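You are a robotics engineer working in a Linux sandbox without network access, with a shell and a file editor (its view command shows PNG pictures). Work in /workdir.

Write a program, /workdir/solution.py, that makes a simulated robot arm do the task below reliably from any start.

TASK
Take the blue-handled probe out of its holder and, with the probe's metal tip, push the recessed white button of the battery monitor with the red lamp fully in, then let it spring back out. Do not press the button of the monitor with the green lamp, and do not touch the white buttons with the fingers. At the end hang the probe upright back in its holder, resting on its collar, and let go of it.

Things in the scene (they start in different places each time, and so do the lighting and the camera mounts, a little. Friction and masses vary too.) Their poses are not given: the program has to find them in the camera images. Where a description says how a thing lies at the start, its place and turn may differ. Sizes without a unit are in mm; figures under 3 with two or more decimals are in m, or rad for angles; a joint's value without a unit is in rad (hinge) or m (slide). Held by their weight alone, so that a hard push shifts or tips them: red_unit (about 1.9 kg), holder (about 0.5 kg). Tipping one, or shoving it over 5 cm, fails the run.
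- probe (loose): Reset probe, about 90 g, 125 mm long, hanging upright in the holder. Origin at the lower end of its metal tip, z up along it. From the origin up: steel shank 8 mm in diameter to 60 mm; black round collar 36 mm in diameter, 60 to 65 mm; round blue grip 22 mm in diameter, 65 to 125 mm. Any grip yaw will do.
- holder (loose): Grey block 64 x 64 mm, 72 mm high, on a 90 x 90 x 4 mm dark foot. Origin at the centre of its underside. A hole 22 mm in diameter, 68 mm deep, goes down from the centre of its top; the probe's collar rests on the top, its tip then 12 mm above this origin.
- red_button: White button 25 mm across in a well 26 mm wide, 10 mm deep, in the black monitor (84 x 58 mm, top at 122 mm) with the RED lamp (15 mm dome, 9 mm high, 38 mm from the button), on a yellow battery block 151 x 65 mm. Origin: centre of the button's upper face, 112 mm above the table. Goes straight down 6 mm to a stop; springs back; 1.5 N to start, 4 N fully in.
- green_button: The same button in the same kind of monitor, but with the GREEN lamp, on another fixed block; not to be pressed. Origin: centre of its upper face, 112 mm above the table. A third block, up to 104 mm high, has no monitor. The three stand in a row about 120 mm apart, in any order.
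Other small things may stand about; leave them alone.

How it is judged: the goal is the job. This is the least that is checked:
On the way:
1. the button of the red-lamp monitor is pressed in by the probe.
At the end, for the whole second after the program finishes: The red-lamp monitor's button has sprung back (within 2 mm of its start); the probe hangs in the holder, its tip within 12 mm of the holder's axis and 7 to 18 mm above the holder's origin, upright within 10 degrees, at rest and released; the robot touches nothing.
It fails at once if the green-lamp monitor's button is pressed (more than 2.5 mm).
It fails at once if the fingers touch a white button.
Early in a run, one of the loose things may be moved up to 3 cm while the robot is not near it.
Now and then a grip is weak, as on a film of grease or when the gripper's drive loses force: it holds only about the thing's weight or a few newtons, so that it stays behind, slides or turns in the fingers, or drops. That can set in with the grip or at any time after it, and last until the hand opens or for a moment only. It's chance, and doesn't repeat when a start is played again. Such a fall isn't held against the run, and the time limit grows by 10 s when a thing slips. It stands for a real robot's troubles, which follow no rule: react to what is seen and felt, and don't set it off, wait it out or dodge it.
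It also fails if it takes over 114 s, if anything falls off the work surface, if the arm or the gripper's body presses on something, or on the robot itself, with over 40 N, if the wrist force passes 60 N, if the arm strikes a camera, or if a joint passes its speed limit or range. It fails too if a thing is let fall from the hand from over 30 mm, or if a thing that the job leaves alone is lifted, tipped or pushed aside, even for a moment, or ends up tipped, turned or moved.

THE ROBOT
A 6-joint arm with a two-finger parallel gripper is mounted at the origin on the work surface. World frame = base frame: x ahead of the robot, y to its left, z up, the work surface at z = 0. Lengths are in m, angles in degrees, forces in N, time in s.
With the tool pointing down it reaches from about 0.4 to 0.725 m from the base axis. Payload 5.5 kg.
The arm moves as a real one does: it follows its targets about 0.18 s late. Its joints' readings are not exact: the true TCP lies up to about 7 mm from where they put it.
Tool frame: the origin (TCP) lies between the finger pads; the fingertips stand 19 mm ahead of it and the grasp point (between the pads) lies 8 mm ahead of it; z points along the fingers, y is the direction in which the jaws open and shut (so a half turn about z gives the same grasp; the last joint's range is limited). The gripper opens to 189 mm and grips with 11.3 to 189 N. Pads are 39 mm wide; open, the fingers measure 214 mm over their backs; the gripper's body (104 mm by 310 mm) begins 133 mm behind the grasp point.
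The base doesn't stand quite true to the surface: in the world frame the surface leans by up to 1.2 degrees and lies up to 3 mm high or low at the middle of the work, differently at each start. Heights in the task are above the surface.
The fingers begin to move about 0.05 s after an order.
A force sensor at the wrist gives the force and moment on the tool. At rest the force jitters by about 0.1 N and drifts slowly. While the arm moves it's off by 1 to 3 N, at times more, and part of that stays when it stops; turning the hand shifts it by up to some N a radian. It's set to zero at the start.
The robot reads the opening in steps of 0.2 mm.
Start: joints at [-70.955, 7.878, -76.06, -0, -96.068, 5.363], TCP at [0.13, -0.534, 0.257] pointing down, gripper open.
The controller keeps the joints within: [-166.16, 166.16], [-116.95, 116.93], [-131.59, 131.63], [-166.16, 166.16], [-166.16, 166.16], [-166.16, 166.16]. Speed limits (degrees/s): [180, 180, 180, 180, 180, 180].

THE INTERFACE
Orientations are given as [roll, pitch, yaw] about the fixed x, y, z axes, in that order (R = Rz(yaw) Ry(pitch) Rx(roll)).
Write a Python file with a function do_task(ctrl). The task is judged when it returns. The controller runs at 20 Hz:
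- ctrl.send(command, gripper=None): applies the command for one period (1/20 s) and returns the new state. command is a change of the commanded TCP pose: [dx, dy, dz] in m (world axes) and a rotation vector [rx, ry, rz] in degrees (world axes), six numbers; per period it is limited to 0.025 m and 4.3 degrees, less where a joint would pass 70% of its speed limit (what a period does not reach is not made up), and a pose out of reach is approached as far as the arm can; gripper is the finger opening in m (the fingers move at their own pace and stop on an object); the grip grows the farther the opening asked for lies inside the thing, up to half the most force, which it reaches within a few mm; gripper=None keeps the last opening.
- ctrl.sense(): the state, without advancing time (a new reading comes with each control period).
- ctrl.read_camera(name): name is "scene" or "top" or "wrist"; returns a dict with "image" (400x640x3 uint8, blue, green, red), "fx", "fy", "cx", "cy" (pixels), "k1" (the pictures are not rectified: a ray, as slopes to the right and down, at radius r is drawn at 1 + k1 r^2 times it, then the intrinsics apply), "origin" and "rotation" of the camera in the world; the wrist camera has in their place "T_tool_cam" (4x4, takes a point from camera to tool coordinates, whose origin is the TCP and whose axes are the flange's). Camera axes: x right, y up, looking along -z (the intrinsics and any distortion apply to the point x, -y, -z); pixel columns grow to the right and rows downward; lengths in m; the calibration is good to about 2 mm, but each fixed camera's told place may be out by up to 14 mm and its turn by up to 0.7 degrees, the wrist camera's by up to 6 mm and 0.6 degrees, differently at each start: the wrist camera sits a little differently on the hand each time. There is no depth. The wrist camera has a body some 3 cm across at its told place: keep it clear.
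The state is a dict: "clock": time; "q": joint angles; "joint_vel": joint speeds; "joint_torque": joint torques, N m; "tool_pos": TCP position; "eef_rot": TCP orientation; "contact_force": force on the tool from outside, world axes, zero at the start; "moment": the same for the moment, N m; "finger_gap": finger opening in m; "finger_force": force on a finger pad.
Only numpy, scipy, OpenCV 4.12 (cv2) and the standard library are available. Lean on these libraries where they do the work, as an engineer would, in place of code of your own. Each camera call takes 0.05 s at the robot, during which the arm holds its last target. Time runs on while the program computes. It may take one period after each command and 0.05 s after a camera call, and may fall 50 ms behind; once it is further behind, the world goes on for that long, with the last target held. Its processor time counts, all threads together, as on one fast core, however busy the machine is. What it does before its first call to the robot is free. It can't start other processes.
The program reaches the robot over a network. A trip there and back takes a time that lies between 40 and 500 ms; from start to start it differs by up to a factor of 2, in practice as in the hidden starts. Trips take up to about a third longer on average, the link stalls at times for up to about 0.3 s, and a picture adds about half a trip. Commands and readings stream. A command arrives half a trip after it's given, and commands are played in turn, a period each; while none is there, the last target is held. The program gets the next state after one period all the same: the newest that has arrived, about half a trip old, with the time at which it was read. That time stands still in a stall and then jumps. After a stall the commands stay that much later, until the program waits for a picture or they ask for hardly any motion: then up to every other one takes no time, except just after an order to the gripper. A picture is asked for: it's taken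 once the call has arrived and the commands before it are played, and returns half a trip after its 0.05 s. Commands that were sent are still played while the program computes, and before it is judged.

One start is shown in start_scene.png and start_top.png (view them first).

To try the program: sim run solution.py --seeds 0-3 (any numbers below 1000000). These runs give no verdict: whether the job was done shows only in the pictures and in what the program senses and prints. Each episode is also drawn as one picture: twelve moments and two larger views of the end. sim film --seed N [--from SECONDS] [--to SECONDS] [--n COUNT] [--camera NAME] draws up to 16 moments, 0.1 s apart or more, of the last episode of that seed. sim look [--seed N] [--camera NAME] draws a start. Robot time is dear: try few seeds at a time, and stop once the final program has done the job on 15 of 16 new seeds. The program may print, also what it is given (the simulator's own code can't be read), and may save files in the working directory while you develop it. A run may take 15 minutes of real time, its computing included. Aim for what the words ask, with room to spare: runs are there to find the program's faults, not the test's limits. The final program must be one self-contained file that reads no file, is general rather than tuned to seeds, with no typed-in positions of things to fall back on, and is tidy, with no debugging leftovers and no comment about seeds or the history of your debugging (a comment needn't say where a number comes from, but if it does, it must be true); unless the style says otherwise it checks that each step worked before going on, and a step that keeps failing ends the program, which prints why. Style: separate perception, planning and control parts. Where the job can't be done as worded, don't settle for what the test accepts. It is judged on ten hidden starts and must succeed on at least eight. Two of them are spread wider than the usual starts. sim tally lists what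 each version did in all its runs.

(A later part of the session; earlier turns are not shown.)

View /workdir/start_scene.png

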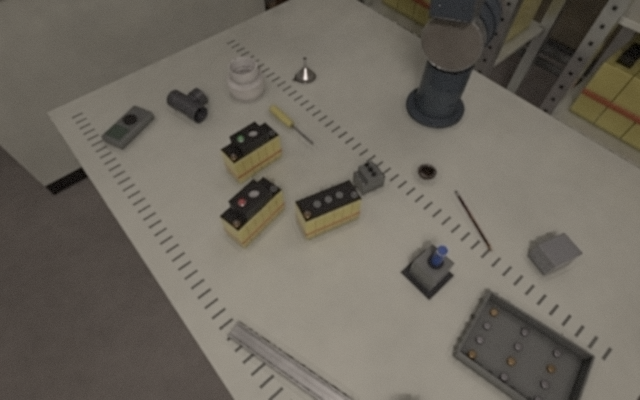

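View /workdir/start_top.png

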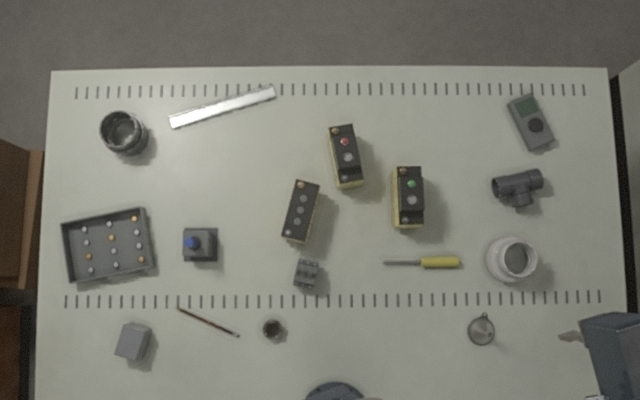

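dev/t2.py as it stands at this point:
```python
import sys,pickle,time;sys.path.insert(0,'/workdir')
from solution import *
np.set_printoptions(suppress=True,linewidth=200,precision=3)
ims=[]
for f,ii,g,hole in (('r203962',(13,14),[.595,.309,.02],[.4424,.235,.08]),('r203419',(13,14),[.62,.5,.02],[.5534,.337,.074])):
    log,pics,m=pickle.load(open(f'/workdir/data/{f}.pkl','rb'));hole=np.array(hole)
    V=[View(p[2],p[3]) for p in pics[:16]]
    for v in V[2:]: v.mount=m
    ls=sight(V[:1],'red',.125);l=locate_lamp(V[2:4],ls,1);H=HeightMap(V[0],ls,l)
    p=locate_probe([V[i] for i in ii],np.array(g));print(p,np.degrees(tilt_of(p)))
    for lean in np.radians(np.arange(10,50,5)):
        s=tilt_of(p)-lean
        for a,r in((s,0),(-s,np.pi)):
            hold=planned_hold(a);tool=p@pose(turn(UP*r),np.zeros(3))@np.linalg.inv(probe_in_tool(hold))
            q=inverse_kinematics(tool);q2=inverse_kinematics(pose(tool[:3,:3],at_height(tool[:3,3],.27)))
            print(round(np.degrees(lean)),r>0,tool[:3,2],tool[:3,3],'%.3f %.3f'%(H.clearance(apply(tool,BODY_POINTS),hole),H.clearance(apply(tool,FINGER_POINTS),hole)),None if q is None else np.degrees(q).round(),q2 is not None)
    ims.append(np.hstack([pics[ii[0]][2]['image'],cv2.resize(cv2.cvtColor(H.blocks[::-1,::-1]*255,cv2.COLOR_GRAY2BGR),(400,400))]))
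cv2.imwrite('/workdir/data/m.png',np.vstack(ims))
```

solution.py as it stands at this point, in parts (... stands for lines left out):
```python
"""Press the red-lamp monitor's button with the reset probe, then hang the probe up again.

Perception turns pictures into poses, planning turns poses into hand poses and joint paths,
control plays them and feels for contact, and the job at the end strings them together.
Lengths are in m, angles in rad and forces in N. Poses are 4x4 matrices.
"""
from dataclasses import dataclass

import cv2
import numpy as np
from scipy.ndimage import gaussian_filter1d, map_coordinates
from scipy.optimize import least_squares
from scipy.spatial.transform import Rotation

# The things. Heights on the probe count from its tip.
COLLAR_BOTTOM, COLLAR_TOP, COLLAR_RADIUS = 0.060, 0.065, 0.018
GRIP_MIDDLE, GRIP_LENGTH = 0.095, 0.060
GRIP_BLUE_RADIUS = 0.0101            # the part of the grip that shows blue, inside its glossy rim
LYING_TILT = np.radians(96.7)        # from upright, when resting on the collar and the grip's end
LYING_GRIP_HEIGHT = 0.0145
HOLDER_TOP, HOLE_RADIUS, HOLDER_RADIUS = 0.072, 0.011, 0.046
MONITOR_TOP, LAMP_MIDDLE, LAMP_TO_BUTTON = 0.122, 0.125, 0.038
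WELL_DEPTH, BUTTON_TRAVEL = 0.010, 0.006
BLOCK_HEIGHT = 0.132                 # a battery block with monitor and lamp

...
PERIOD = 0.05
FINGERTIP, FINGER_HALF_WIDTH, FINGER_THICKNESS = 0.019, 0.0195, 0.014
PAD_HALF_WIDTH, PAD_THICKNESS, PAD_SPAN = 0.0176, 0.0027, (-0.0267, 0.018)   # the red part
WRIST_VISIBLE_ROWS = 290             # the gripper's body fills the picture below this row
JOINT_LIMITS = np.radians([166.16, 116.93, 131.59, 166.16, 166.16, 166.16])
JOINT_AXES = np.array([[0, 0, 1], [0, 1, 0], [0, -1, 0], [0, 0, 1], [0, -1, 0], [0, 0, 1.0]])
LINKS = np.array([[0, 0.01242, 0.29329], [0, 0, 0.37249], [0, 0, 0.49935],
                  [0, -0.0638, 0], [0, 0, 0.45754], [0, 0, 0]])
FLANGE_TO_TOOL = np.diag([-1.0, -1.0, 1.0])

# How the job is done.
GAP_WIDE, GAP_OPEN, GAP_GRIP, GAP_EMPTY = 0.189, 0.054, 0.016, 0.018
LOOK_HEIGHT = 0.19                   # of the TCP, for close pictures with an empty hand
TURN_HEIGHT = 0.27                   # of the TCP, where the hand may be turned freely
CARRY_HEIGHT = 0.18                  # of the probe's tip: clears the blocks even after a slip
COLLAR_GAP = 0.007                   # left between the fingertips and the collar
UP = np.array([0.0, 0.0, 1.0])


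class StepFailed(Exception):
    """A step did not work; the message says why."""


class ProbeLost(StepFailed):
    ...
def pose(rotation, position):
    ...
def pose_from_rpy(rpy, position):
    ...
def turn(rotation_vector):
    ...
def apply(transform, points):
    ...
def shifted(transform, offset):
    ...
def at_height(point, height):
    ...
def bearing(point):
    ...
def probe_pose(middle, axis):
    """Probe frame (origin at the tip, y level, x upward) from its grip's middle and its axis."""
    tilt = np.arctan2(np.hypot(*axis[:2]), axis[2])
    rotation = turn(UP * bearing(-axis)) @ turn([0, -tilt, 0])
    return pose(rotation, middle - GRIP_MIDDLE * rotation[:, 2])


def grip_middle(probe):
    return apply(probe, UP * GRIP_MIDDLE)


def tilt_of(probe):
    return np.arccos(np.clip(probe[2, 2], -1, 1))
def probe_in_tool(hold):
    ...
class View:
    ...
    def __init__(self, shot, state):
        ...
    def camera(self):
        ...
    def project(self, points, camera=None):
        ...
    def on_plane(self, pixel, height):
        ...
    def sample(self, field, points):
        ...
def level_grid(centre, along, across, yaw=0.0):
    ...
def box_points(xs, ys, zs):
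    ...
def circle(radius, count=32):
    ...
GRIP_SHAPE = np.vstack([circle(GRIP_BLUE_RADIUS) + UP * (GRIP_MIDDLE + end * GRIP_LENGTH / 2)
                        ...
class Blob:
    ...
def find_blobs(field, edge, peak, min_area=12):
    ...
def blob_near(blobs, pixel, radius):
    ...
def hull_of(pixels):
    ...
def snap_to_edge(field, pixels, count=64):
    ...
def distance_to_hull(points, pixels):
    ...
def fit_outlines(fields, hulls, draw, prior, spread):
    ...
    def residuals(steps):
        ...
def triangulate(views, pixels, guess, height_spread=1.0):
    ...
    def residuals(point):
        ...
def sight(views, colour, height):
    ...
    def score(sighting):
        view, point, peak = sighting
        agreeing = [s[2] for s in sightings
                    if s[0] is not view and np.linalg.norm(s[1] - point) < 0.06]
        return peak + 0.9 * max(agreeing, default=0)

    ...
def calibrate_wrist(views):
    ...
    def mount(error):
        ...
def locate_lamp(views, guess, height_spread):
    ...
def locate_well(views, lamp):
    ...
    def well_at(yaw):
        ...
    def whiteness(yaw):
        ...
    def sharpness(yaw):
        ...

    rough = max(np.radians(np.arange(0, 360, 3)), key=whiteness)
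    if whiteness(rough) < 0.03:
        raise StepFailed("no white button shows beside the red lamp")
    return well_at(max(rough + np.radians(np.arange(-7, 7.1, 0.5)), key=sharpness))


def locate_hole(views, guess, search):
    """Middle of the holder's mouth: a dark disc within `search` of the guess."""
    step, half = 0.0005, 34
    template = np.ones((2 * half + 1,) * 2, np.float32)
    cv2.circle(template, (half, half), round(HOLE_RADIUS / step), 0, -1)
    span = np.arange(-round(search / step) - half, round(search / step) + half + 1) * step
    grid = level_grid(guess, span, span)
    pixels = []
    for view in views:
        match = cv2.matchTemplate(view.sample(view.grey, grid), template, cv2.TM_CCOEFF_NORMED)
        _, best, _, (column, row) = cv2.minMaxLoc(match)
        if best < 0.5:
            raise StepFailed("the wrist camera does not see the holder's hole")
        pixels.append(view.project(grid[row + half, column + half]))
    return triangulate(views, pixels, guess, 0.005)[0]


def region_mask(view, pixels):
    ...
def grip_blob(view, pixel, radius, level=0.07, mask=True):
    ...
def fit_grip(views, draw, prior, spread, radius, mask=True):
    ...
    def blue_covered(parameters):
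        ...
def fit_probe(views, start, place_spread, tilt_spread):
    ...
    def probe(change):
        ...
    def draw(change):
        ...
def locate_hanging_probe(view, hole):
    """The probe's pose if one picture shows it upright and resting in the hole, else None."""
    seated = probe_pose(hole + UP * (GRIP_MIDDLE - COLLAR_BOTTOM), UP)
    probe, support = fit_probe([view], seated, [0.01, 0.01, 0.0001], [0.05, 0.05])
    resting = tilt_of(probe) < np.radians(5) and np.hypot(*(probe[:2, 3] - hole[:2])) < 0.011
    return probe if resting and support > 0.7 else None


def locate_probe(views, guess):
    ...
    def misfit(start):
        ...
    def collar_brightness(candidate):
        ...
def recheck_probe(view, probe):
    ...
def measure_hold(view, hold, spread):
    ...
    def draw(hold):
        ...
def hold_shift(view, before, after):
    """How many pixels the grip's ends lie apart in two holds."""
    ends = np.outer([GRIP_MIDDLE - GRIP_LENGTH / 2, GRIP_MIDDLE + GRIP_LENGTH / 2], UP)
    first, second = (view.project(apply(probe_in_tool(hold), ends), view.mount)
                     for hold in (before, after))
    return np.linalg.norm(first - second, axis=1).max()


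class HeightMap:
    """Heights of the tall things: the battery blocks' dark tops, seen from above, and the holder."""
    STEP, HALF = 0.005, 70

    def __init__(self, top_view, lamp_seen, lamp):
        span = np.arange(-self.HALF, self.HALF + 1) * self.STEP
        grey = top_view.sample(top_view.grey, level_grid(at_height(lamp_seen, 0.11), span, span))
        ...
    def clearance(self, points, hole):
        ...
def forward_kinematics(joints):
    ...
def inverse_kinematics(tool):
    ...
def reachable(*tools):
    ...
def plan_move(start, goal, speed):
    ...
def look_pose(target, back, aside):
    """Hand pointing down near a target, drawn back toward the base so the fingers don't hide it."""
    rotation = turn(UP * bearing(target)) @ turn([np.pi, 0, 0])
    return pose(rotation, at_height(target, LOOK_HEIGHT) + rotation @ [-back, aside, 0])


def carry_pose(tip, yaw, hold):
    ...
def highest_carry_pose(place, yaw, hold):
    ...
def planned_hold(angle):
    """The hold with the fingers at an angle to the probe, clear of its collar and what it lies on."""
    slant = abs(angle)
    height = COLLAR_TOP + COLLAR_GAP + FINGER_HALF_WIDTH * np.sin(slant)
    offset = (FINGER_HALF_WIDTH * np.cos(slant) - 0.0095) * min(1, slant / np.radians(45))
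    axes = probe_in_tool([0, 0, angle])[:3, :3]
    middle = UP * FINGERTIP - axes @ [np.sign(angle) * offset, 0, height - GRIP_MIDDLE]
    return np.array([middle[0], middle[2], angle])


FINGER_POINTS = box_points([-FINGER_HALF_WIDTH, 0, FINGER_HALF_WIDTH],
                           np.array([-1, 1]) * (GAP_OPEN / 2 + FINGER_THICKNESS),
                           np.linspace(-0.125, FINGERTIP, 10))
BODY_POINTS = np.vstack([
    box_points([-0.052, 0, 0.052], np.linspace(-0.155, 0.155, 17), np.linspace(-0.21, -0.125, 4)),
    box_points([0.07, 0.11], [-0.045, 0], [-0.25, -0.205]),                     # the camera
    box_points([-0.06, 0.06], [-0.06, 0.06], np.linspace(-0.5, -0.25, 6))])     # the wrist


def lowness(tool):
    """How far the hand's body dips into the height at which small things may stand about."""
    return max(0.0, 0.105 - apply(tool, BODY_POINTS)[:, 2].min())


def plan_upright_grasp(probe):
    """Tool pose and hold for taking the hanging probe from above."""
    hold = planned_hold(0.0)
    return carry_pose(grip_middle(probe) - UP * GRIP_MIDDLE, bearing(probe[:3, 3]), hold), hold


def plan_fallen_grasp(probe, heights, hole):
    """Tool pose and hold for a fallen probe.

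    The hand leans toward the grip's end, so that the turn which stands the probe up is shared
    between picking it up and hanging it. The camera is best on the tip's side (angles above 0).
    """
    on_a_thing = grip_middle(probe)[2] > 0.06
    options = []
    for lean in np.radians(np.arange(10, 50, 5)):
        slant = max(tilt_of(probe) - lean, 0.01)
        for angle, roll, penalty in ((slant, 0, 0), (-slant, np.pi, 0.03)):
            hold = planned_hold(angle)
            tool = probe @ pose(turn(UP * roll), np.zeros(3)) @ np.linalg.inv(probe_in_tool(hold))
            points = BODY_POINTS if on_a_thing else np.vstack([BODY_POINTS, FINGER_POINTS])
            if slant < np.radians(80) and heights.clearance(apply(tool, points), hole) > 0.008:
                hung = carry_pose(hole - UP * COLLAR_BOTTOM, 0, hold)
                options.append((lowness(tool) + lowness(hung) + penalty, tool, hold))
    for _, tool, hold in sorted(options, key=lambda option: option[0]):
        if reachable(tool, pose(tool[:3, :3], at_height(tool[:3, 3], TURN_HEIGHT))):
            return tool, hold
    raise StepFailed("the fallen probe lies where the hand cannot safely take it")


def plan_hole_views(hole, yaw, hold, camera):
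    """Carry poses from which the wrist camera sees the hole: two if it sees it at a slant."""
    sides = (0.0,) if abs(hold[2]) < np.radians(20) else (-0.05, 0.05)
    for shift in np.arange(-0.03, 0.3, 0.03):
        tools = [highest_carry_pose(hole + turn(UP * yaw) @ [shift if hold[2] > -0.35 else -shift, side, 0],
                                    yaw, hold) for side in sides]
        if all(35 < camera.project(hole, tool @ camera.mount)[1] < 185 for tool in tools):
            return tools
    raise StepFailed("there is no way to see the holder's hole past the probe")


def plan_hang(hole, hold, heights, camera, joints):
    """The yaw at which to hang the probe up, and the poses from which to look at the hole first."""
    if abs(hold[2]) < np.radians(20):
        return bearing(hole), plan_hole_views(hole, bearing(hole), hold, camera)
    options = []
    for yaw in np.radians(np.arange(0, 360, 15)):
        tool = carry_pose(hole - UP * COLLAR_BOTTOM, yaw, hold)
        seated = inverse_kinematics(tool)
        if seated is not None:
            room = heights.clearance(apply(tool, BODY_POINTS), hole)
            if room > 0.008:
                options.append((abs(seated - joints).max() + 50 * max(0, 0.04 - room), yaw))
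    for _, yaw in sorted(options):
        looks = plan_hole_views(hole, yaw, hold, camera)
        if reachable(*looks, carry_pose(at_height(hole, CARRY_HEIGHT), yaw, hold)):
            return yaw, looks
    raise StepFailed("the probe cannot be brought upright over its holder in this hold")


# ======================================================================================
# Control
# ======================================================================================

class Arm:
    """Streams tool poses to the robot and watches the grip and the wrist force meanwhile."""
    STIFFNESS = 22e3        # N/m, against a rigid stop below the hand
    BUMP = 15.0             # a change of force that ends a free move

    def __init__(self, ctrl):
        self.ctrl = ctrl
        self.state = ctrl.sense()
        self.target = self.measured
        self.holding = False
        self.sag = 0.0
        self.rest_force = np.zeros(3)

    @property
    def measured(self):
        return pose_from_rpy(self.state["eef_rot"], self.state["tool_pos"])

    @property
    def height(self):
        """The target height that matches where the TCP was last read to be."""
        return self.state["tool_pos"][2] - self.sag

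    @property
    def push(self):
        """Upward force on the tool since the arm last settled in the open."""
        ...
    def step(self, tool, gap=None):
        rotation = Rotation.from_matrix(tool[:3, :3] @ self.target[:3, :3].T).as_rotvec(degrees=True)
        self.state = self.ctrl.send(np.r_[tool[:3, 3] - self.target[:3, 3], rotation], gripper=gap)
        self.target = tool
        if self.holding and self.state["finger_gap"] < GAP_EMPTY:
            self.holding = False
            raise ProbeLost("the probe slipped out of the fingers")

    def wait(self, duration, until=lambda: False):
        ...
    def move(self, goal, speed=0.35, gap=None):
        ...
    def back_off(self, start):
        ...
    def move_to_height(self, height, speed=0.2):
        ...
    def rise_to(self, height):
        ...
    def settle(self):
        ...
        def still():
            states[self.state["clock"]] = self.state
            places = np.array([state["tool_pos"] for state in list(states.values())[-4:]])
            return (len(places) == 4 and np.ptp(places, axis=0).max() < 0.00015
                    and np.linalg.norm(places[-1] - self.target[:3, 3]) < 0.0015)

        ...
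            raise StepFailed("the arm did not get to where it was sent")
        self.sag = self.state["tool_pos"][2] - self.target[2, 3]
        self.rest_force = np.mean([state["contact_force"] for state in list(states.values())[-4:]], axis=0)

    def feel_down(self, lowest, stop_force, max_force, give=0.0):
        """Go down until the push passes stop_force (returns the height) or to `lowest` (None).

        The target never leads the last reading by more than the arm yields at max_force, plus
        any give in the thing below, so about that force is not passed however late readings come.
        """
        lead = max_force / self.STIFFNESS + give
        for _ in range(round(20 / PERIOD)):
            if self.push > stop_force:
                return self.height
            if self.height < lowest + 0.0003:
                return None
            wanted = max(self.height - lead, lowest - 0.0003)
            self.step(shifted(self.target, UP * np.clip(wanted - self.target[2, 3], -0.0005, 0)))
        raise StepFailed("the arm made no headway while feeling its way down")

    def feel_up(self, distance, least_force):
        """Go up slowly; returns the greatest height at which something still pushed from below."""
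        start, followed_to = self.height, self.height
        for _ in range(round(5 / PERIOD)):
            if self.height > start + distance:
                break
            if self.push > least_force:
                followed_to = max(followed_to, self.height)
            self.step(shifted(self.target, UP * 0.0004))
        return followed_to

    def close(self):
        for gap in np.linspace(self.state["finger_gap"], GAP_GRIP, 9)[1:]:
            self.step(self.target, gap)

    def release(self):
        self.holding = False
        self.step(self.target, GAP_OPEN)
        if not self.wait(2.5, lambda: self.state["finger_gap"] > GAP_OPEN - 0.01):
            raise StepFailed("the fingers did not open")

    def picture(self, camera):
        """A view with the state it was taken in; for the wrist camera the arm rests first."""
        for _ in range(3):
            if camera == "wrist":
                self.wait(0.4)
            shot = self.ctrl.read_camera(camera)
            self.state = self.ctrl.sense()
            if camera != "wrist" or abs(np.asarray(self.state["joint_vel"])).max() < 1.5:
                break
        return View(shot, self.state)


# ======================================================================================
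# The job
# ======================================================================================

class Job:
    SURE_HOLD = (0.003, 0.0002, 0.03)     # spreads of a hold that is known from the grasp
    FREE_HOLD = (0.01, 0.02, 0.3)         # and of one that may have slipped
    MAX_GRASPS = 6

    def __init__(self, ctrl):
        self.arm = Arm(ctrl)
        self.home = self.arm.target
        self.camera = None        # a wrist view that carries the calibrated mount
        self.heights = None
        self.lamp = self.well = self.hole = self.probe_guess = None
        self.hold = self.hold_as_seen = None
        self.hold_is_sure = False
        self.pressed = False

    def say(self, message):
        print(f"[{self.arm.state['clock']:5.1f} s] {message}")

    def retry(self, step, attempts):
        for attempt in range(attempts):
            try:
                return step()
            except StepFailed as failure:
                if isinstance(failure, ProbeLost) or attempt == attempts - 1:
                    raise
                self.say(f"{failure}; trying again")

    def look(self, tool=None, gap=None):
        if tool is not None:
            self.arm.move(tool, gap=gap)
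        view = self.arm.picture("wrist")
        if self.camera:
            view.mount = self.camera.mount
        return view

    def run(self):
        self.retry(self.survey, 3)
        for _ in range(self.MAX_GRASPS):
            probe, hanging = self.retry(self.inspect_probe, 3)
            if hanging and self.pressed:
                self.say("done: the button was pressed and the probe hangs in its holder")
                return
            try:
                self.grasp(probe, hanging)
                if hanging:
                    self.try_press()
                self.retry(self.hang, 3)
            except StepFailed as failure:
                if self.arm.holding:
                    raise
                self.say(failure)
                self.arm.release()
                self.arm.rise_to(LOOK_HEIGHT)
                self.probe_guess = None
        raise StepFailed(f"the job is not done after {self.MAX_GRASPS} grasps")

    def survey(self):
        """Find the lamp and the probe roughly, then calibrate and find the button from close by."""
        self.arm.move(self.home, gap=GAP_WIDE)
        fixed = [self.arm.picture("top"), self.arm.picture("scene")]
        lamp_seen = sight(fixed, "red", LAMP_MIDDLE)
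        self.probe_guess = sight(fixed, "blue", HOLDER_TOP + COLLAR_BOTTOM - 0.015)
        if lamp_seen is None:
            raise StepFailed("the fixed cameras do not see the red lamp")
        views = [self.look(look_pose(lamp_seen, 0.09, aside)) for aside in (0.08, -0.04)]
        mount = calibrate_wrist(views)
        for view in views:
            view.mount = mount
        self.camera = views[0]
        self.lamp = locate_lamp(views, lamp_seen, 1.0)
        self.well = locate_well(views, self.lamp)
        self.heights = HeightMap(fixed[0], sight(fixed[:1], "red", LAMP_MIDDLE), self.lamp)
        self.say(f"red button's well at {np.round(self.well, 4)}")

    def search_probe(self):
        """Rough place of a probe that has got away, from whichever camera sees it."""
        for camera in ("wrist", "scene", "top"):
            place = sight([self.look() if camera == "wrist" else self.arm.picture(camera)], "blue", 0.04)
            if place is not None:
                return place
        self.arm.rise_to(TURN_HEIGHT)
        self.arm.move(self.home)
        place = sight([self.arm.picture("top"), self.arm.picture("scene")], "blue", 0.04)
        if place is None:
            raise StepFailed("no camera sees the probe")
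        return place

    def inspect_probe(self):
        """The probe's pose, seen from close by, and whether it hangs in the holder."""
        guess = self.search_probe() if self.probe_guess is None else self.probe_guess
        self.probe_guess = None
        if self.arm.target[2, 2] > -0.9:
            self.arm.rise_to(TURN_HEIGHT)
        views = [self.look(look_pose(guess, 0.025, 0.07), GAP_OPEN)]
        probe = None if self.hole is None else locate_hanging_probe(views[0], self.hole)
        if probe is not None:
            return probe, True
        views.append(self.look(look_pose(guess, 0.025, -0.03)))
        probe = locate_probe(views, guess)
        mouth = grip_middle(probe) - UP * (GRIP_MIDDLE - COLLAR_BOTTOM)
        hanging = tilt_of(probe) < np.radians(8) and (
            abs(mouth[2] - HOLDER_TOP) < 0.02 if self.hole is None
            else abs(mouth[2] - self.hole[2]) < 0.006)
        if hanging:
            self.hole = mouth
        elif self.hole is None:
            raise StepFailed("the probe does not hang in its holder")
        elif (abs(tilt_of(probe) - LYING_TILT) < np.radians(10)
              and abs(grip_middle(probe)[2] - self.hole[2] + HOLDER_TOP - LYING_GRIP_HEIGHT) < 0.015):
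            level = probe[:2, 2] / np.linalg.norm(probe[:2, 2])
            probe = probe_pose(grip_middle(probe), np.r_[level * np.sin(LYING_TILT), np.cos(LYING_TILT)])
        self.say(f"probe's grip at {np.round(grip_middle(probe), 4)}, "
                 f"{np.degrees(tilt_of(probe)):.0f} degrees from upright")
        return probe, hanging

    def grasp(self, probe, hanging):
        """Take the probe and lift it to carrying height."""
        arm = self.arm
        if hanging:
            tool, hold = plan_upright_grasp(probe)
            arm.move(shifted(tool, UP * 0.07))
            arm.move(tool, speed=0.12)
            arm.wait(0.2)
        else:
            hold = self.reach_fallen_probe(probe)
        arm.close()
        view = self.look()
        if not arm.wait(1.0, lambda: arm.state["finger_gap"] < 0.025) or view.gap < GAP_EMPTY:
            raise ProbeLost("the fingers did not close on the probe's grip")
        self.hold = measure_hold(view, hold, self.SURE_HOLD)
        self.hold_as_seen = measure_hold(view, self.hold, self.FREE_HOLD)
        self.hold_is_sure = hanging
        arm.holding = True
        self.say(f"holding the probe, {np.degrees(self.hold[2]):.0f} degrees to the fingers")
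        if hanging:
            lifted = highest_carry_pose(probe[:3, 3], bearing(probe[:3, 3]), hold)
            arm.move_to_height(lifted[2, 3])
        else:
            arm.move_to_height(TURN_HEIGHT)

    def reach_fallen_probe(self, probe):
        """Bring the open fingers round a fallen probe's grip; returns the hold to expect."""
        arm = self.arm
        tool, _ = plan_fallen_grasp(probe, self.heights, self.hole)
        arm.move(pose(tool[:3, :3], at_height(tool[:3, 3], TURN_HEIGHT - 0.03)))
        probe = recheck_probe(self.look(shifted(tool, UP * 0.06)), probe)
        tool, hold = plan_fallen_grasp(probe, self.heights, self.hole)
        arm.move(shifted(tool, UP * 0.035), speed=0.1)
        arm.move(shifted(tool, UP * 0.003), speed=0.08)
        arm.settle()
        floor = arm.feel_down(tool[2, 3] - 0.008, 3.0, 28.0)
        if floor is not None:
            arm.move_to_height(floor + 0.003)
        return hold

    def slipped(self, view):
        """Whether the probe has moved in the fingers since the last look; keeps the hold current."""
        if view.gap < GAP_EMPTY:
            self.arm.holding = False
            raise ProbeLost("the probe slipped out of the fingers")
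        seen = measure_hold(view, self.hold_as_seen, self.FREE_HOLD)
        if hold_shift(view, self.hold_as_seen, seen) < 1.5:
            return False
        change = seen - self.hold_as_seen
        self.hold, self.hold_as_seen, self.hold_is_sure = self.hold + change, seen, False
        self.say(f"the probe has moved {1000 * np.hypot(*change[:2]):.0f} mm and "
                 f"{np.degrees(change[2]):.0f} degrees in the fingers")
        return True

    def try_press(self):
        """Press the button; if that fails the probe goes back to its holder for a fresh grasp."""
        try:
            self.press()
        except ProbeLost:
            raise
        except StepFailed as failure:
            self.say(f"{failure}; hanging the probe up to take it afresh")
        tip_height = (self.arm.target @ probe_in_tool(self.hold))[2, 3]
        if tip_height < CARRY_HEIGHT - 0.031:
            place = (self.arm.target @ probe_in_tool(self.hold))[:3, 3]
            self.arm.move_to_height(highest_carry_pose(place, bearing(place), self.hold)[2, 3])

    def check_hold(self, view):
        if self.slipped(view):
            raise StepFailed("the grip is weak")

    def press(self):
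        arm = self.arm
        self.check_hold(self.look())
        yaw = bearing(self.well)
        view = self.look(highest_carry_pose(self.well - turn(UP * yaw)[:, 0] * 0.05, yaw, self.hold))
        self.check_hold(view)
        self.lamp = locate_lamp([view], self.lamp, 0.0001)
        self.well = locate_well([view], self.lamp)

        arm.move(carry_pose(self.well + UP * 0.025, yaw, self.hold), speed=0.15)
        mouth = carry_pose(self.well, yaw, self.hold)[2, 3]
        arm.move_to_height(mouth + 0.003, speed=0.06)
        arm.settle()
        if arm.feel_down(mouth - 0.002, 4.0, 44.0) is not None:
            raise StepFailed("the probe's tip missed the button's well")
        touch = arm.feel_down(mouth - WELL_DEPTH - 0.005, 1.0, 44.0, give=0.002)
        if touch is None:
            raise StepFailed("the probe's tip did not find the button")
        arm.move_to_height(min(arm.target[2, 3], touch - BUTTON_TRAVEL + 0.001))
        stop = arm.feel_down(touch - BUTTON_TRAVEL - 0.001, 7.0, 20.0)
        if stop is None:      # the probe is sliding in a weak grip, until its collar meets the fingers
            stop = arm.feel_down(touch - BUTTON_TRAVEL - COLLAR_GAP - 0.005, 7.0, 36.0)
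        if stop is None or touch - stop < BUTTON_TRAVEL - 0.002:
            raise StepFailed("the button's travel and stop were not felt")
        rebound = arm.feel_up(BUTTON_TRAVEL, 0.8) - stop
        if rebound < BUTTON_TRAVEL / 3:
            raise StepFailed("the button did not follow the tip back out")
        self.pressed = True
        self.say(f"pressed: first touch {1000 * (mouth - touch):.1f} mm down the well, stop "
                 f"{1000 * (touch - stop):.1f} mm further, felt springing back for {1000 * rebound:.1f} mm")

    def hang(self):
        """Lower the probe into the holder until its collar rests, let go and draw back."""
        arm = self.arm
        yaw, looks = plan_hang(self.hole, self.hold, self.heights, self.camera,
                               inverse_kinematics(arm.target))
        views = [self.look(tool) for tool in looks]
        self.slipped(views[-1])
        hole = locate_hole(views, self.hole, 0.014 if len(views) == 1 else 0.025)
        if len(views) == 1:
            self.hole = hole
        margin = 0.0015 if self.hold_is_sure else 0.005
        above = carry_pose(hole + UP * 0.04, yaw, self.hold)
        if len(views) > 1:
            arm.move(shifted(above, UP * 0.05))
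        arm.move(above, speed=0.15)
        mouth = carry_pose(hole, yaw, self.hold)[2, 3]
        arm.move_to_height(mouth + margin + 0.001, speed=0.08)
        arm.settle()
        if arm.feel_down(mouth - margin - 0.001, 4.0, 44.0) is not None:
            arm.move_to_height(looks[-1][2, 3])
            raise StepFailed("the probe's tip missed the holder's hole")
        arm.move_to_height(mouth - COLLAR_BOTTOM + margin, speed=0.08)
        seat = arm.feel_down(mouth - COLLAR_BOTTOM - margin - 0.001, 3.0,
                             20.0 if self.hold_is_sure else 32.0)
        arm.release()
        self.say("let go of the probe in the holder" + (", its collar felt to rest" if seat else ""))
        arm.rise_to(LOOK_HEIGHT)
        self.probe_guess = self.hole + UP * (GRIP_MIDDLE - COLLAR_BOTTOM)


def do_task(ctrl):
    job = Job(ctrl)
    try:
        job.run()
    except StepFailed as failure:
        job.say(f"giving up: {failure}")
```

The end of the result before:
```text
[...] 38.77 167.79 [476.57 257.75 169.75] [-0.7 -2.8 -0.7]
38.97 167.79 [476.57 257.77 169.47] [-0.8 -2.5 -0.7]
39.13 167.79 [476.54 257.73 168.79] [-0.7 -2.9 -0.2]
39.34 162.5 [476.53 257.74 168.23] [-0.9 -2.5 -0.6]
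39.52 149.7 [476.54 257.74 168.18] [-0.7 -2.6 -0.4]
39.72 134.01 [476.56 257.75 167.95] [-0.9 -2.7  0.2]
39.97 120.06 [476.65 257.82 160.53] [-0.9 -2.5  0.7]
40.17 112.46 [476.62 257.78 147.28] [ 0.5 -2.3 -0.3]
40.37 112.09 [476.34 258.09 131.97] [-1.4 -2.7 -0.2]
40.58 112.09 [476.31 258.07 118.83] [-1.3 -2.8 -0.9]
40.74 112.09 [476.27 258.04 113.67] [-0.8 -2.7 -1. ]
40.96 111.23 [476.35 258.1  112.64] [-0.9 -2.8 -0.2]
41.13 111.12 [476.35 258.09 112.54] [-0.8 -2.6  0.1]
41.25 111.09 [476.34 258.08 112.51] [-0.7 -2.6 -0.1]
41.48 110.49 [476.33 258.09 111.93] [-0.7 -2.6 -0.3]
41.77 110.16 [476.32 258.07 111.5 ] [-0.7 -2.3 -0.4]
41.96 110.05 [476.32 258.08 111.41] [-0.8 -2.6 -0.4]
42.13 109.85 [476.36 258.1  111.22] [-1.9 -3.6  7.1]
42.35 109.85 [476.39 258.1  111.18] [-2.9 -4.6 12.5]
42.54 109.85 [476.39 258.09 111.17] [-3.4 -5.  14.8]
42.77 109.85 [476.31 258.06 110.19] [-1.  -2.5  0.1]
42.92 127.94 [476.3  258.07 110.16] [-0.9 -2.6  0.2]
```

```bash
cd /workdir; cp solution.py dev/v2.py; python3 - <<'E'
s=open('solution.py').read()
def rep(a,b):
    global s
    assert s.count(a)==1,(s.count(a),a)
    s=s.replace(a,b)
def between(a,b,new):
    global s
    i=s.index(a);j=s.index(b,i) if b else len(s);s=s[:i]+new+s[j:]
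rep('from dataclasses import dataclass\n','from collections import Counter\nfrom dataclasses import dataclass\n')
between('GAP_WIDE, GAP_OPEN','UP = np.array','''GAP_WIDE, GAP_OPEN, GAP_LOOSE, GAP_GRIP = 0.189, 0.054, 0.028, 0.016
GAP_EMPTY = 0.018                    # fingers closer than this hold nothing
COLLAR_GAP = 0.007                   # left between the fingertips and the collar
TRIAL_LIFT = 0.025                   # the grip is tried with the shank still in the holder
SAFE_HEIGHT = 0.19                   # of the TCP: the hand clears everything, however it is turned
CARRY_HEIGHT = 0.18                  # of the probe's tip: clears the blocks even after a slip
SLANTED = np.radians(8)              # a hold at a greater angle leans the hand noticeably
''')
rep('return peak + 0.9 * max(agreeing, default=0)','return peak + max(agreeing, default=0)')
rep('''def grip_middle(probe):''','''def lying_pose(middle, heading):
    """The probe lying on a level surface with its grip's end toward a heading."""
    return probe_pose(middle, turn(UP * heading) @ [np.sin(LYING_TILT), 0, np.cos(LYING_TILT)])


def grip_middle(probe):''')
between('class HeightMap','# ======','''class WorkMap:
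    """Where the tall things stand and where the surface is bare, from the top camera."""
    STEP = 0.005
    CORNER, SIZE = np.array([0.2, -0.6, 0.0]), (0.75, 1.3)

    def __init__(self, top_view, lamp_seen, lamp):
        spans = [np.arange(0, size, self.STEP) for size in self.SIZE]
        self.cells = level_grid(self.CORNER, *spans)
        seen = self.cells + at_height(lamp_seen - lamp, 0.0)      # takes out the camera's error
        tops = (top_view.sample(top_view.grey, seen + UP * 0.11) < 0.6).astype(np.uint8)
        tops[np.linalg.norm(self.cells[..., :2] - lamp[:2], axis=-1) > 0.36] = 0
        tops = cv2.morphologyEx(tops, cv2.MORPH_CLOSE, np.ones((6, 6)))
        tops = cv2.morphologyEx(tops, cv2.MORPH_OPEN, np.ones((9, 9)))
        self.blocks = cv2.dilate(tops, np.ones((3, 3)))
        ground = top_view.sample(top_view.grey, seen)
        bare = (ground > 0.6) & (cv2.morphologyEx(ground, cv2.MORPH_GRADIENT, np.ones((3, 3))) < 0.1)
        self.bare_radius = self.STEP * cv2.distanceTransform(
            (bare & (self.blocks == 0)).astype(np.uint8), cv2.DIST_L2, 3)

    def lookup(self, layer, points):
        return map_coordinates(layer, ((points - self.CORNER)[:, :2] / self.STEP).T, order=0)

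    def clearance(self, points, hole):
        """Least height of the points above the blocks and the holder, where these are beneath."""
        heights = BLOCK_HEIGHT * self.lookup(self.blocks, points).astype(float)
        heights[np.linalg.norm(points[:, :2] - hole[:2], axis=1) < HOLDER_RADIUS] = hole[2]
        return np.min((points[:, 2] - heights)[heights > 0], initial=1.0)

    def room(self, points, hole):
        """Least distance from the points to anything that stands on the surface."""
        to_holder = np.linalg.norm(points[:, :2] - hole[:2], axis=1) - 1.5 * HOLDER_RADIUS
        return min(self.lookup(self.bare_radius, points).min(), to_holder.min())


''')
rep('at_height(target, LOOK_HEIGHT)','at_height(target, SAFE_HEIGHT)')
rep('offset = (FINGER_HALF_WIDTH * np.cos(slant) - 0.0095)','offset = (FINGER_HALF_WIDTH * abs(np.cos(slant)) - 0.0095)')
between('def lowness','# ======','''def lowness(tool):
    """How far the hand's body dips into the height at which small things may stand about."""
    return max(0.0, 0.105 - apply(tool, BODY_POINTS)[:, 2].min())


def raised(tool):
    return pose(tool[:3, :3], at_height(tool[:3, 3], SAFE_HEIGHT))


def fallen_grasp_pose(probe, hold):
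    """Tool pose that takes a fallen probe from above; holds of negative angle are half-turned."""
    roll = pose(turn(UP * np.pi * (hold[2] < 0)), np.zeros(3))
    return probe @ roll @ np.linalg.inv(probe_in_tool(hold))


def can_take(probe, hold, work_map, hole):
    tool = fallen_grasp_pose(probe, hold)
    on_a_thing = grip_middle(probe)[2] > 0.06
    points = BODY_POINTS if on_a_thing else np.vstack([BODY_POINTS, FINGER_POINTS])
    return work_map.clearance(apply(tool, points), hole) > 0.008 and reachable(tool, raised(tool))


def plan_righting_hold(probe, work_map, hole):
    """A hold in which a fallen probe can be both picked up and hung up, or None.

    The hand leans toward the grip's end, with its camera on the tip's side, so that the turn
    which stands the probe up is shared between the two and the hand's body stays high in both.
    """
    def lowness_of(hold):
        return (lowness(fallen_grasp_pose(probe, hold))
                + lowness(carry_pose(hole - UP * COLLAR_BOTTOM, 0, hold)))

    angles = np.maximum(tilt_of(probe) - np.radians(np.arange(10, 50, 3)), 0)
    holds = [planned_hold(angle) for angle in angles if angle < np.radians(72)]
    return next((hold for hold in sorted(holds, key=lowness_of)
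                 if can_take(probe, hold, work_map, hole)), None)


def plan_relay(probe, work_map, hole):
    """For a probe that can't be righted from where it lies: a hold, and a better way to lay it."""
    holds = [planned_hold(side * (tilt_of(probe) - lean))
             for lean in np.radians([0, 10, 20]) for side in (1, -1)]
    holds = [hold for hold in holds if can_take(probe, hold, work_map, hole)]
    height = hole[2] - HOLDER_TOP + LYING_GRIP_HEIGHT
    length = np.outer(np.linspace(0, GRIP_MIDDLE + GRIP_LENGTH / 2, 6), UP)
    places = [lying_pose(at_height(cell, height), bearing(cell) + np.radians(heading))
              for cell in work_map.cells[::6, ::6].reshape(-1, 3)
              if 0.45 < np.hypot(*cell[:2]) < 0.65 and np.linalg.norm(cell[:2] - hole[:2]) < 0.3
              for heading in (-130, -100, 100, 130)]
    rooms = [work_map.room(apply(place, length), hole) for place in places]
    for index in np.argsort(rooms)[::-1][:40]:
        place = places[index]
        hold = next((hold for hold in holds if can_take(place, hold, work_map, hole)), None)
        if rooms[index] > 0.04 and hold is not None and plan_righting_hold(place, work_map, hole) is not None:
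            return hold, place
    raise StepFailed("the fallen probe lies where the hand cannot safely take it")


def plan_hole_views(hole, yaw, hold, camera):
    """Carry poses from which the hole shows beyond the fingertips: two if it shows at a slant."""
    sides = (0.0,) if abs(hold[2]) < SLANTED else (-0.05, 0.05)
    for shift in sorted(np.arange(-0.3, 0.3, 0.03), key=lambda shift: abs(shift + 0.04)):
        tools = [highest_carry_pose(hole + turn(UP * yaw) @ [shift, side, 0], yaw, hold)
                 for side in sides]
        if all(40 < camera.project(hole, tool @ camera.mount)[1] < 185 for tool in tools):
            return tools
    raise StepFailed("there is no way to see the holder's hole past the probe")


def plan_hang(hole, hold, work_map, camera, joints):
    """The yaw at which to hang the probe up, and the poses from which to look at the hole first."""
    if abs(hold[2]) < SLANTED:
        return bearing(hole), plan_hole_views(hole, bearing(hole), hold, camera)
    options = []
    for yaw in np.radians(np.arange(0, 360, 15)):
        tool = carry_pose(hole - UP * COLLAR_BOTTOM, yaw, hold)
        seated = inverse_kinematics(tool)
        room = work_map.clearance(apply(tool, BODY_POINTS), hole)
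        if seated is not None and room > 0.008:
            options.append((abs(seated - joints).max() + 50 * max(0, 0.04 - room), yaw))
    for _, yaw in sorted(options):
        looks = plan_hole_views(hole, yaw, hold, camera)
        if reachable(*looks, carry_pose(hole + UP * 0.09, yaw, hold)):
            return yaw, looks
    raise StepFailed("the probe cannot be brought upright over its holder in this hold")


''')
rep('''    BUMP = 15.0 ''','''    CRAWL = 0.0008          # m/s, the least speed of a felt move, which overcomes joint friction
    BUMP = 15.0 ''')
rep('''        self.sag = 0.0
''','''        self.sag = 0.0          # how far the TCP reads above its target when at rest
''')
rep('''        for _ in range(round(20 / PERIOD)):
            if self.push > stop_force:''','''        while True:
            if self.push > stop_force:''')
between('''            wanted = max(self.height - lead''','''    def feel_up''','''            if self.target[2, 3] < lowest - 0.004:
                raise StepFailed("the arm made no headway while feeling its way down")
            room = self.target[2, 3] - max(self.height - lead, lowest - 0.0003)
            self.step(shifted(self.target, -UP * np.clip(room, self.CRAWL * PERIOD, 0.0005)))

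''')
rep('''        The target never leads the last reading by more than the arm yields at max_force, plus
        any give in the thing below, so about that force is not passed however late readings come.
''','''        Beyond a crawl, the target leads the last reading by no more than the arm yields at
        max_force plus any give in the thing below, so late readings don't make a hard hit.
''')
rep('''self.target[:3, 3]) < 0.0015)''','''self.target[:3, 3]) < 0.002)''')
rep('''    def release(self):''','''    def regrip(self):
        """Take a fresh grip on a probe that is pinned from below against the fingertips."""
        self.step(self.target, GAP_LOOSE)
        self.wait(0.3)
        self.step(self.target, GAP_GRIP)
        self.wait(0.3)

    def release(self):''')
rep('''            if camera != "wrist" or abs(np.asarray(self.state["joint_vel"])).max() < 1.5:
                break
''','''            arrived = np.linalg.norm(self.state["tool_pos"] - self.target[:3, 3]) < 0.004
            if camera != "wrist" or (arrived and np.abs(self.state["joint_vel"]).max() < 1.5):
                break
''')
between('class Job:',None,'''class Job:
    KNOWN_HOLD = (0.003, 0.0002, 0.03)    # how far off a hold may be that comes from the grasp
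    FREE_HOLD = (0.01, 0.02, 0.3)         # and one that may have slipped

    def __init__(self, ctrl):
        self.arm = Arm(ctrl)
        self.home = self.arm.target
        self.camera = None                # a wrist view, which carries the calibrated mount
        self.work_map = None
        self.lamp = self.well = self.hole = self.probe_guess = None
        self.hold = None                  # the best estimate of the probe's place in the fingers
        self.hold_as_seen = None          # the same from the picture alone, to notice slips by
        self.hold_is_sure = False         # taken from the holder and not slipped since
        self.pressed = False
        self.failures = Counter()

    def run(self):
        self.retry(self.survey)
        while True:
            probe, hanging = self.retry(self.inspect_probe)
            if hanging and self.pressed:
                self.say("done: the button was pressed and the probe hangs in its holder")
                return
            try:
                if hanging:
                    self.use_probe(probe)
                else:
                    self.recover_probe(probe)
            except StepFailed as failure:
                if self.arm.holding:
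                    raise
                self.arm.release()
                self.arm.rise_to(SAFE_HEIGHT)
                self.note(failure)

    def say(self, message):
        print(f"[{self.arm.state['clock']:5.1f} s] {message}")

    def note(self, failure):
        """Report a failure, and pass it on if it keeps coming."""
        self.failures[str(failure)] += 1
        if self.failures[str(failure)] >= 3:
            raise failure
        self.say(failure)

    def retry(self, step):
        while True:
            try:
                return step()
            except ProbeLost:
                raise
            except StepFailed as failure:
                self.note(failure)

    def look(self, tool=None, gap=None):
        if tool is not None:
            self.arm.move(tool, gap=gap)
        view = self.arm.picture("wrist")
        if self.camera:
            view.mount = self.camera.mount
        return view

    # ---- finding things

    def survey(self):
        """Find the lamp and the probe roughly, then calibrate and find the button from close by."""
        self.arm.move(self.home, gap=GAP_WIDE)
        fixed = [self.arm.picture("top"), self.arm.picture("scene")]
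        lamp_seen = sight(fixed, "red", LAMP_MIDDLE)
        self.probe_guess = sight(fixed, "blue", HOLDER_TOP + HUNG_GRIP)
        if lamp_seen is None:
            raise StepFailed("the fixed cameras do not see the red lamp")
        views = [self.look(look_pose(lamp_seen, 0.09, aside)) for aside in (0.08, -0.04)]
        mount = calibrate_wrist(views)
        for view in views:
            view.mount = mount
        self.camera = views[0]
        self.lamp = locate_lamp(views, lamp_seen, 1.0)
        self.well = locate_well(views, self.lamp)
        self.work_map = WorkMap(fixed[0], lamp_seen, self.lamp)
        self.say(f"red button's well at {np.round(self.well, 4)}")

    def search_probe(self):
        """Rough place of a probe that has got away, from whichever camera sees it."""
        for camera in ("wrist", "scene", "top"):
            view = self.look() if camera == "wrist" else self.arm.picture(camera)
            place = sight([view], "blue", 0.04)
            if place is not None:
                return place
        self.arm.move(self.home)
        place = sight([self.arm.picture("top"), self.arm.picture("scene")], "blue", 0.04)
        if place is None:
            raise StepFailed("no camera sees the probe")
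        return place

    def inspect_probe(self):
        """The probe's pose, seen from close by, and whether it hangs in the holder."""
        guess = self.search_probe() if self.probe_guess is None else self.probe_guess
        self.probe_guess = None
        views = [self.look(look_pose(guess, 0.04, 0.07), GAP_OPEN)]
        probe = None if self.hole is None else locate_hanging_probe(views[0], self.hole)
        if probe is not None:
            return probe, True
        views.append(self.look(look_pose(guess, 0.04, -0.03)))
        probe = locate_probe(views, guess)
        middle, tilt = grip_middle(probe), tilt_of(probe)
        self.say(f"probe's grip at {np.round(middle, 4)}, {np.degrees(tilt):.0f} degrees from upright")
        top, tolerance = (HOLDER_TOP, 0.02) if self.hole is None else (self.hole[2], 0.006)
        if tilt < np.radians(8) and abs(middle[2] - HUNG_GRIP - top) < tolerance:
            self.hole = middle - UP * HUNG_GRIP
            return probe, True
        if self.hole is None:
            raise StepFailed("the probe does not hang in its holder")
        if abs(tilt - LYING_TILT) < np.radians(10) and middle[2] < top - HOLDER_TOP + 0.03:
            probe = lying_pose(middle, bearing(probe[:3, 2]))
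        return probe, False

    # ---- holding the probe

    def close_on_probe(self, hold, sure):
        arm = self.arm
        arm.close()
        view = self.look()
        if not GAP_EMPTY < view.gap < GAP_LOOSE:
            raise ProbeLost("the fingers did not close on the probe's grip")
        self.hold = measure_hold(view, hold, self.KNOWN_HOLD)
        self.hold_as_seen = measure_hold(view, self.hold, self.FREE_HOLD)
        self.hold_is_sure = sure
        arm.holding = True
        self.say(f"holding the probe, {abs(np.degrees(self.hold[2])):.0f} degrees to the fingers")

    def slipped(self, view):
        """Whether the probe has moved in the fingers since the last look; keeps the hold current."""
        self.arm.check_grip()
        seen = measure_hold(view, self.hold_as_seen, self.FREE_HOLD)
        if hold_shift(view, self.hold_as_seen, seen) < 1.5:
            return False
        change = seen - self.hold_as_seen
        self.hold, self.hold_as_seen, self.hold_is_sure = self.hold + change, seen, False
        self.say(f"the probe has moved {1000 * np.hypot(*change[:2]):.0f} mm and "
                 f"{np.degrees(change[2]):.0f} degrees in the fingers")
        return True

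    def lift_to_carry(self):
        tip = (self.arm.target @ probe_in_tool(self.hold))[:3, 3]
        self.arm.rise_to(highest_carry_pose(tip, bearing(tip), self.hold)[2, 3])

    def use_probe(self, probe):
        """Take the probe from its holder, press the button if the grip holds, and hang it up."""
        arm, hold = self.arm, planned_hold(0.0)
        tool = carry_pose(grip_middle(probe) - UP * GRIP_MIDDLE, bearing(probe[:3, 3]), hold)
        arm.move(shifted(tool, UP * 0.07))
        arm.move(tool, speed=0.12)
        arm.wait(0.2)
        self.close_on_probe(hold, sure=True)
        arm.move(shifted(tool, UP * TRIAL_LIFT))
        if self.slipped(self.look()):
            self.seat(tool[2, 3] + self.hold[1] - hold[1])
            self.note(StepFailed("the grip was too weak to lift the probe"))
            return
        self.lift_to_carry()
        try:
            self.press()
        except ProbeLost:
            raise
        except StepFailed as failure:
            setback = failure
        else:
            setback = None
        self.lift_to_carry()
        self.retry(self.hang)
        if setback:
            self.note(setback)

    # ---- pressing

    def press(self):
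        arm, yaw = self.arm, bearing(self.well)
        view = self.look(highest_carry_pose(self.well - turn(UP * yaw)[:, 0] * 0.05, yaw, self.hold))
        if self.slipped(view):
            raise StepFailed("the grip was too weak to press with")
        self.lamp = locate_lamp([view], self.lamp, 0.0001)
        self.well = locate_well([view], self.lamp)

        arm.move(carry_pose(self.well + UP * 0.025, yaw, self.hold), speed=0.15)
        mouth = carry_pose(self.well, yaw, self.hold)[2, 3]
        arm.move_to_height(mouth + 0.004, speed=0.06)
        arm.settle()
        if arm.feel_down(mouth - 0.003, 4.0, 44.0) is not None:
            raise StepFailed("the probe's tip missed the button's well")
        touch = arm.feel_down(mouth - WELL_DEPTH - 0.005, 1.0, 44.0, give=0.002)
        if touch is None:
            raise StepFailed("the probe's tip did not find the button")
        arm.move_to_height(min(arm.target[2, 3], touch - BUTTON_TRAVEL + 0.001))
        stop = arm.feel_down(touch - BUTTON_TRAVEL - 0.0015, 7.0, 20.0)
        if stop is None:
            self.say("the probe is sliding in the fingers; pushing on until they meet its collar")
            stop = arm.feel_down(touch - BUTTON_TRAVEL - COLLAR_GAP - 0.005, 7.0, 36.0)
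            self.hold_is_sure = False
            if stop is not None:
                arm.regrip()
        if stop is None or touch - stop < BUTTON_TRAVEL - 0.002:
            raise StepFailed("the button's travel and stop were not felt")
        rebound = arm.feel_up(BUTTON_TRAVEL, 0.8) - stop
        if rebound < BUTTON_TRAVEL / 3:
            raise StepFailed("the button did not follow the tip back out")
        self.pressed = True
        self.say(f"pressed: first touch {1000 * (mouth - touch):.1f} mm down the well, stop "
                 f"{1000 * (touch - stop):.1f} mm further, rebound felt for {1000 * rebound:.1f} mm")

    # ---- hanging up

    @property
    def margin(self):
        """How far off the height of the probe's tip may be."""
        return 0.0015 if self.hold_is_sure else 0.005

    def hang(self):
        """Find the hole afresh, feel the tip into it and seat the probe."""
        arm = self.arm
        yaw, looks = plan_hang(self.hole, self.hold, self.work_map, self.camera,
                               inverse_kinematics(arm.target))
        views = [self.look(tool) for tool in looks]
        self.slipped(views[-1])
        hole = locate_hole(views, self.hole)
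        if len(views) == 1:
            self.hole = hole
        if abs(self.hold[2]) > SLANTED:
            arm.move(carry_pose(hole + UP * 0.09, yaw, self.hold))
        mouth = carry_pose(hole, yaw, self.hold)[2, 3]
        for miss in (0.0, 0.007, -0.007):       # along the pads the hold is least certain
            aim = hole + turn(UP * yaw)[:, 0] * miss
            arm.move(carry_pose(aim + UP * 0.035, yaw, self.hold), speed=0.15)
            arm.move_to_height(mouth + self.margin + 0.001, speed=0.08)
            arm.settle()
            if arm.feel_down(mouth - self.margin - 0.001, 4.0, 44.0) is None:
                self.seat(mouth - COLLAR_BOTTOM)
                return
            arm.move_to_height(mouth + 0.035)
        arm.move_to_height(mouth + 0.09)
        raise StepFailed("the probe's tip missed the holder's hole")

    def seat(self, height):
        """Lower the probe in the hole until its collar rests, near a TCP height, and let go."""
        arm = self.arm
        arm.move_to_height(min(height + self.margin, arm.target[2, 3]), speed=0.08)
        felt = arm.feel_down(height - self.margin - 0.001, 3.0, 20.0 if self.hold_is_sure else 30.0)
        arm.release()
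        self.say("let go of the probe in the holder" + (", its collar felt to rest" if felt else ""))
        arm.rise_to(SAFE_HEIGHT)
        self.probe_guess = self.hole + UP * HUNG_GRIP

    # ---- picking up a fallen probe

    def recover_probe(self, probe):
        """Put a fallen probe back in its holder, first laying it another way if need be."""
        arm = self.arm
        hold = plan_righting_hold(probe, self.work_map, self.hole)
        if hold is None:
            hold, place = plan_relay(probe, self.work_map, self.hole)
            self.pick_up(probe, hold)
            tool = fallen_grasp_pose(place, hold)
            arm.move(raised(tool))
            floor = self.lower_to_surface(tool, 0.005)
            arm.release()
            arm.rise_to(SAFE_HEIGHT)
            probe = place if floor is None else shifted(place, UP * (floor - tool[2, 3]))
            hold = plan_righting_hold(place, self.work_map, self.hole)
        self.pick_up(probe, hold)
        self.retry(self.hang)

    def lower_to_surface(self, tool, margin):
        """Feel down past a tool pose; returns the height at which something was met, if any."""
        self.arm.move(shifted(tool, UP * margin), speed=0.15)
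        self.arm.settle()
        return self.arm.feel_down(tool[2, 3] - 0.009, 3.0, 33.0)

    def pick_up(self, probe, hold):
        arm = self.arm
        tool = fallen_grasp_pose(probe, hold)
        arm.move(raised(tool))
        probe = recheck_probe(self.look(shifted(tool, UP * 0.05)), probe)
        tool = fallen_grasp_pose(probe, hold)
        arm.move(shifted(tool, UP * 0.035), speed=0.1)
        if tilt_of(probe) > np.radians(85):
            floor = self.lower_to_surface(tool, 0.002)
            if floor is not None:       # friction in the joints swallows a short move back
                arm.move_to_height(floor + 0.015)
                arm.move_to_height(floor + 0.003)
        else:
            arm.move(tool, speed=0.04)
        arm.wait(0.2)
        self.close_on_probe(hold, sure=False)
        arm.rise_to(SAFE_HEIGHT)


def do_task(ctrl):
    job = Job(ctrl)
    try:
        job.run()
    except StepFailed as failure:
        job.say(f"giving up: {failure}")
''')
rep('''        self.target = tool
        if self.holding and''','''        self.target = tool
        self.check_grip()

    def check_grip(self):
        if self.holding and''')
rep('''LYING_TILT =''','''HUNG_GRIP = GRIP_MIDDLE - COLLAR_BOTTOM      # the grip's middle above the holder's top
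LYING_TILT =''')
rep('seated = probe_pose(hole + UP * (GRIP_MIDDLE - COLLAR_BOTTOM), UP)','seated = probe_pose(hole + UP * HUNG_GRIP, UP)')
rep('''def locate_hole(views, guess, search):
    """Middle of the holder's mouth: a dark disc within `search` of the guess."""
    step, half = 0.0005, 34''','''def locate_hole(views, guess):
    """Middle of the holder's mouth: a dark disc near the guess."""
    search, step, half = 0.04, 0.0005, 34''')
open('solution.py','w').write(s)
E
cat > dev/t5.py <<'E'
import sys,pickle,time;sys.path.insert(0,'/workdir')
from solution import *
np.set_printoptions(suppress=True,linewidth=200,precision=3)
rng=np.random.default_rng(0);ims=[]
for f in sys.argv[1:]:
    log,pics,m=pickle.load(open(f,'rb'))
    V=[View(p[2],p[3]) for p in pics[:11]]
    for v in V[2:]: v.mount=m
    ls=sight(V[:2],'red',.125);l=locate_lamp(V[2:4],ls,1);H=WorkMap(V[0],ls,l)
    p=locate_probe(V[4:6],sight(V[:2],'blue',.107));hole=grip_middle(p)-UP*HUNG_GRIP
    print(f,'hole',(locate_hole([V[9]],hole)-hole)*1e3,(locate_hole([V[9]],hole+[.025,-.02,0])-hole)*1e3,(locate_hole([V[9]],hole+[-.03,0,0])-hole)*1e3,[[round(float(b.peak),2) for b in find_blobs(v.blue,.09,.1)[:3]] for v in V[:5]])
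    c=Counter();tm=0
    for k in range(30):
        pos=hole+(l-hole)*rng.uniform(0,1)+np.r_[rng.normal(0,.08,2),0];pos[2]=hole[2]-.072+.0145
        pr=lying_pose(pos,rng.uniform(0,6.28))
        if H.clearance(apply(pr,np.outer(np.linspace(0,.125,6),UP)),hole)<0: continue
        t=time.process_time()
        h=plan_righting_hold(pr,H,hole);r='direct'
        try:
            if h is None: h,pr=plan_relay(pr,H,hole);h=plan_righting_hold(pr,H,hole);r='relay'
            q=inverse_kinematics(raised(fallen_grasp_pose(pr,h)))
            y,looks=plan_hang(hole,h,H,V[2],q)
            c[r,round(np.degrees(h[2]))]+=1
        except StepFailed as e: c[str(e)[:30]]+=1
        tm=max(tm,time.process_time()-t)
    print(dict(c),tm)
    im=cv2.applyColorMap(np.clip(H.bare_radius*2500,0,255).astype(np.uint8),cv2.COLORMAP_VIRIDIS);im[H.blocks>0]=(0,0,255)
    ims.append(cv2.resize(im[::-1,::-1],None,fx=2.3,fy=2.3))
cv2.imwrite('/workdir/data/m.png',np.vstack([np.hstack(ims[:2]),np.hstack(ims[2:4])]))
E
python3 dev/t5.py data/ra42536.pkl data/r7654b7.pkl data/r7bc30f.pkl data/r568a15.pkl data/r203962.pkl
```

View /workdir/data/m.png

```text
data/ra42536.pkl hole [0.  2.5 0. ] [0.  2.5 0. ] [0.  2.5 0. ] [[0.33], [0.3], [0.2, 0.33], [0.2, 0.35], [0.39]]
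{'the fallen probe lies where th': 4, ('relay', 66): 3, ('direct', 69): 1, ('direct', 66): 1} 0.3639535710000006
data/r7654b7.pkl hole [ 0.5 -0.   0. ] [ 0.5 -0.   0. ] [0.5 0.  0. ] [[0.29], [0.27], [], [], [0.35]]
{'the fallen probe lies where th': 4, ('relay', 63): 6} 0.36890663199999985
data/r7bc30f.pkl hole [-4. -0.  0.] [-4. -0.  0.] [-4. -0.  0.] [[0.35], [0.27], [], [], [0.27]]
{'the fallen probe lies where th': 5, ('relay', 63): 5, ('direct', 63): 3, ('direct', 66): 1} 0.38135476300000093
data/r568a15.pkl hole [-1.   0.5  0. ] [-1.   0.5  0. ] [-1.   0.5  0. ] [[0.35], [0.32], [0.31], [0.24], [0.39]]
{('relay', 66): 7, ('direct', 66): 6, ('direct', 60): 1, ('direct', 63): 1, 'the fallen probe lies where th': 1} 0.4873824159999991
data/r203962.pkl hole [-2.5  3.5  0. ] [-2.5  3.5  0. ] [-2.5  3.5  0. ] [[0.34], [0.25], [], [], [0.37]]
{('relay', 63): 7, 'the fallen probe lies where th': 5, ('direct', 63): 2} 0.41824330699999734
```

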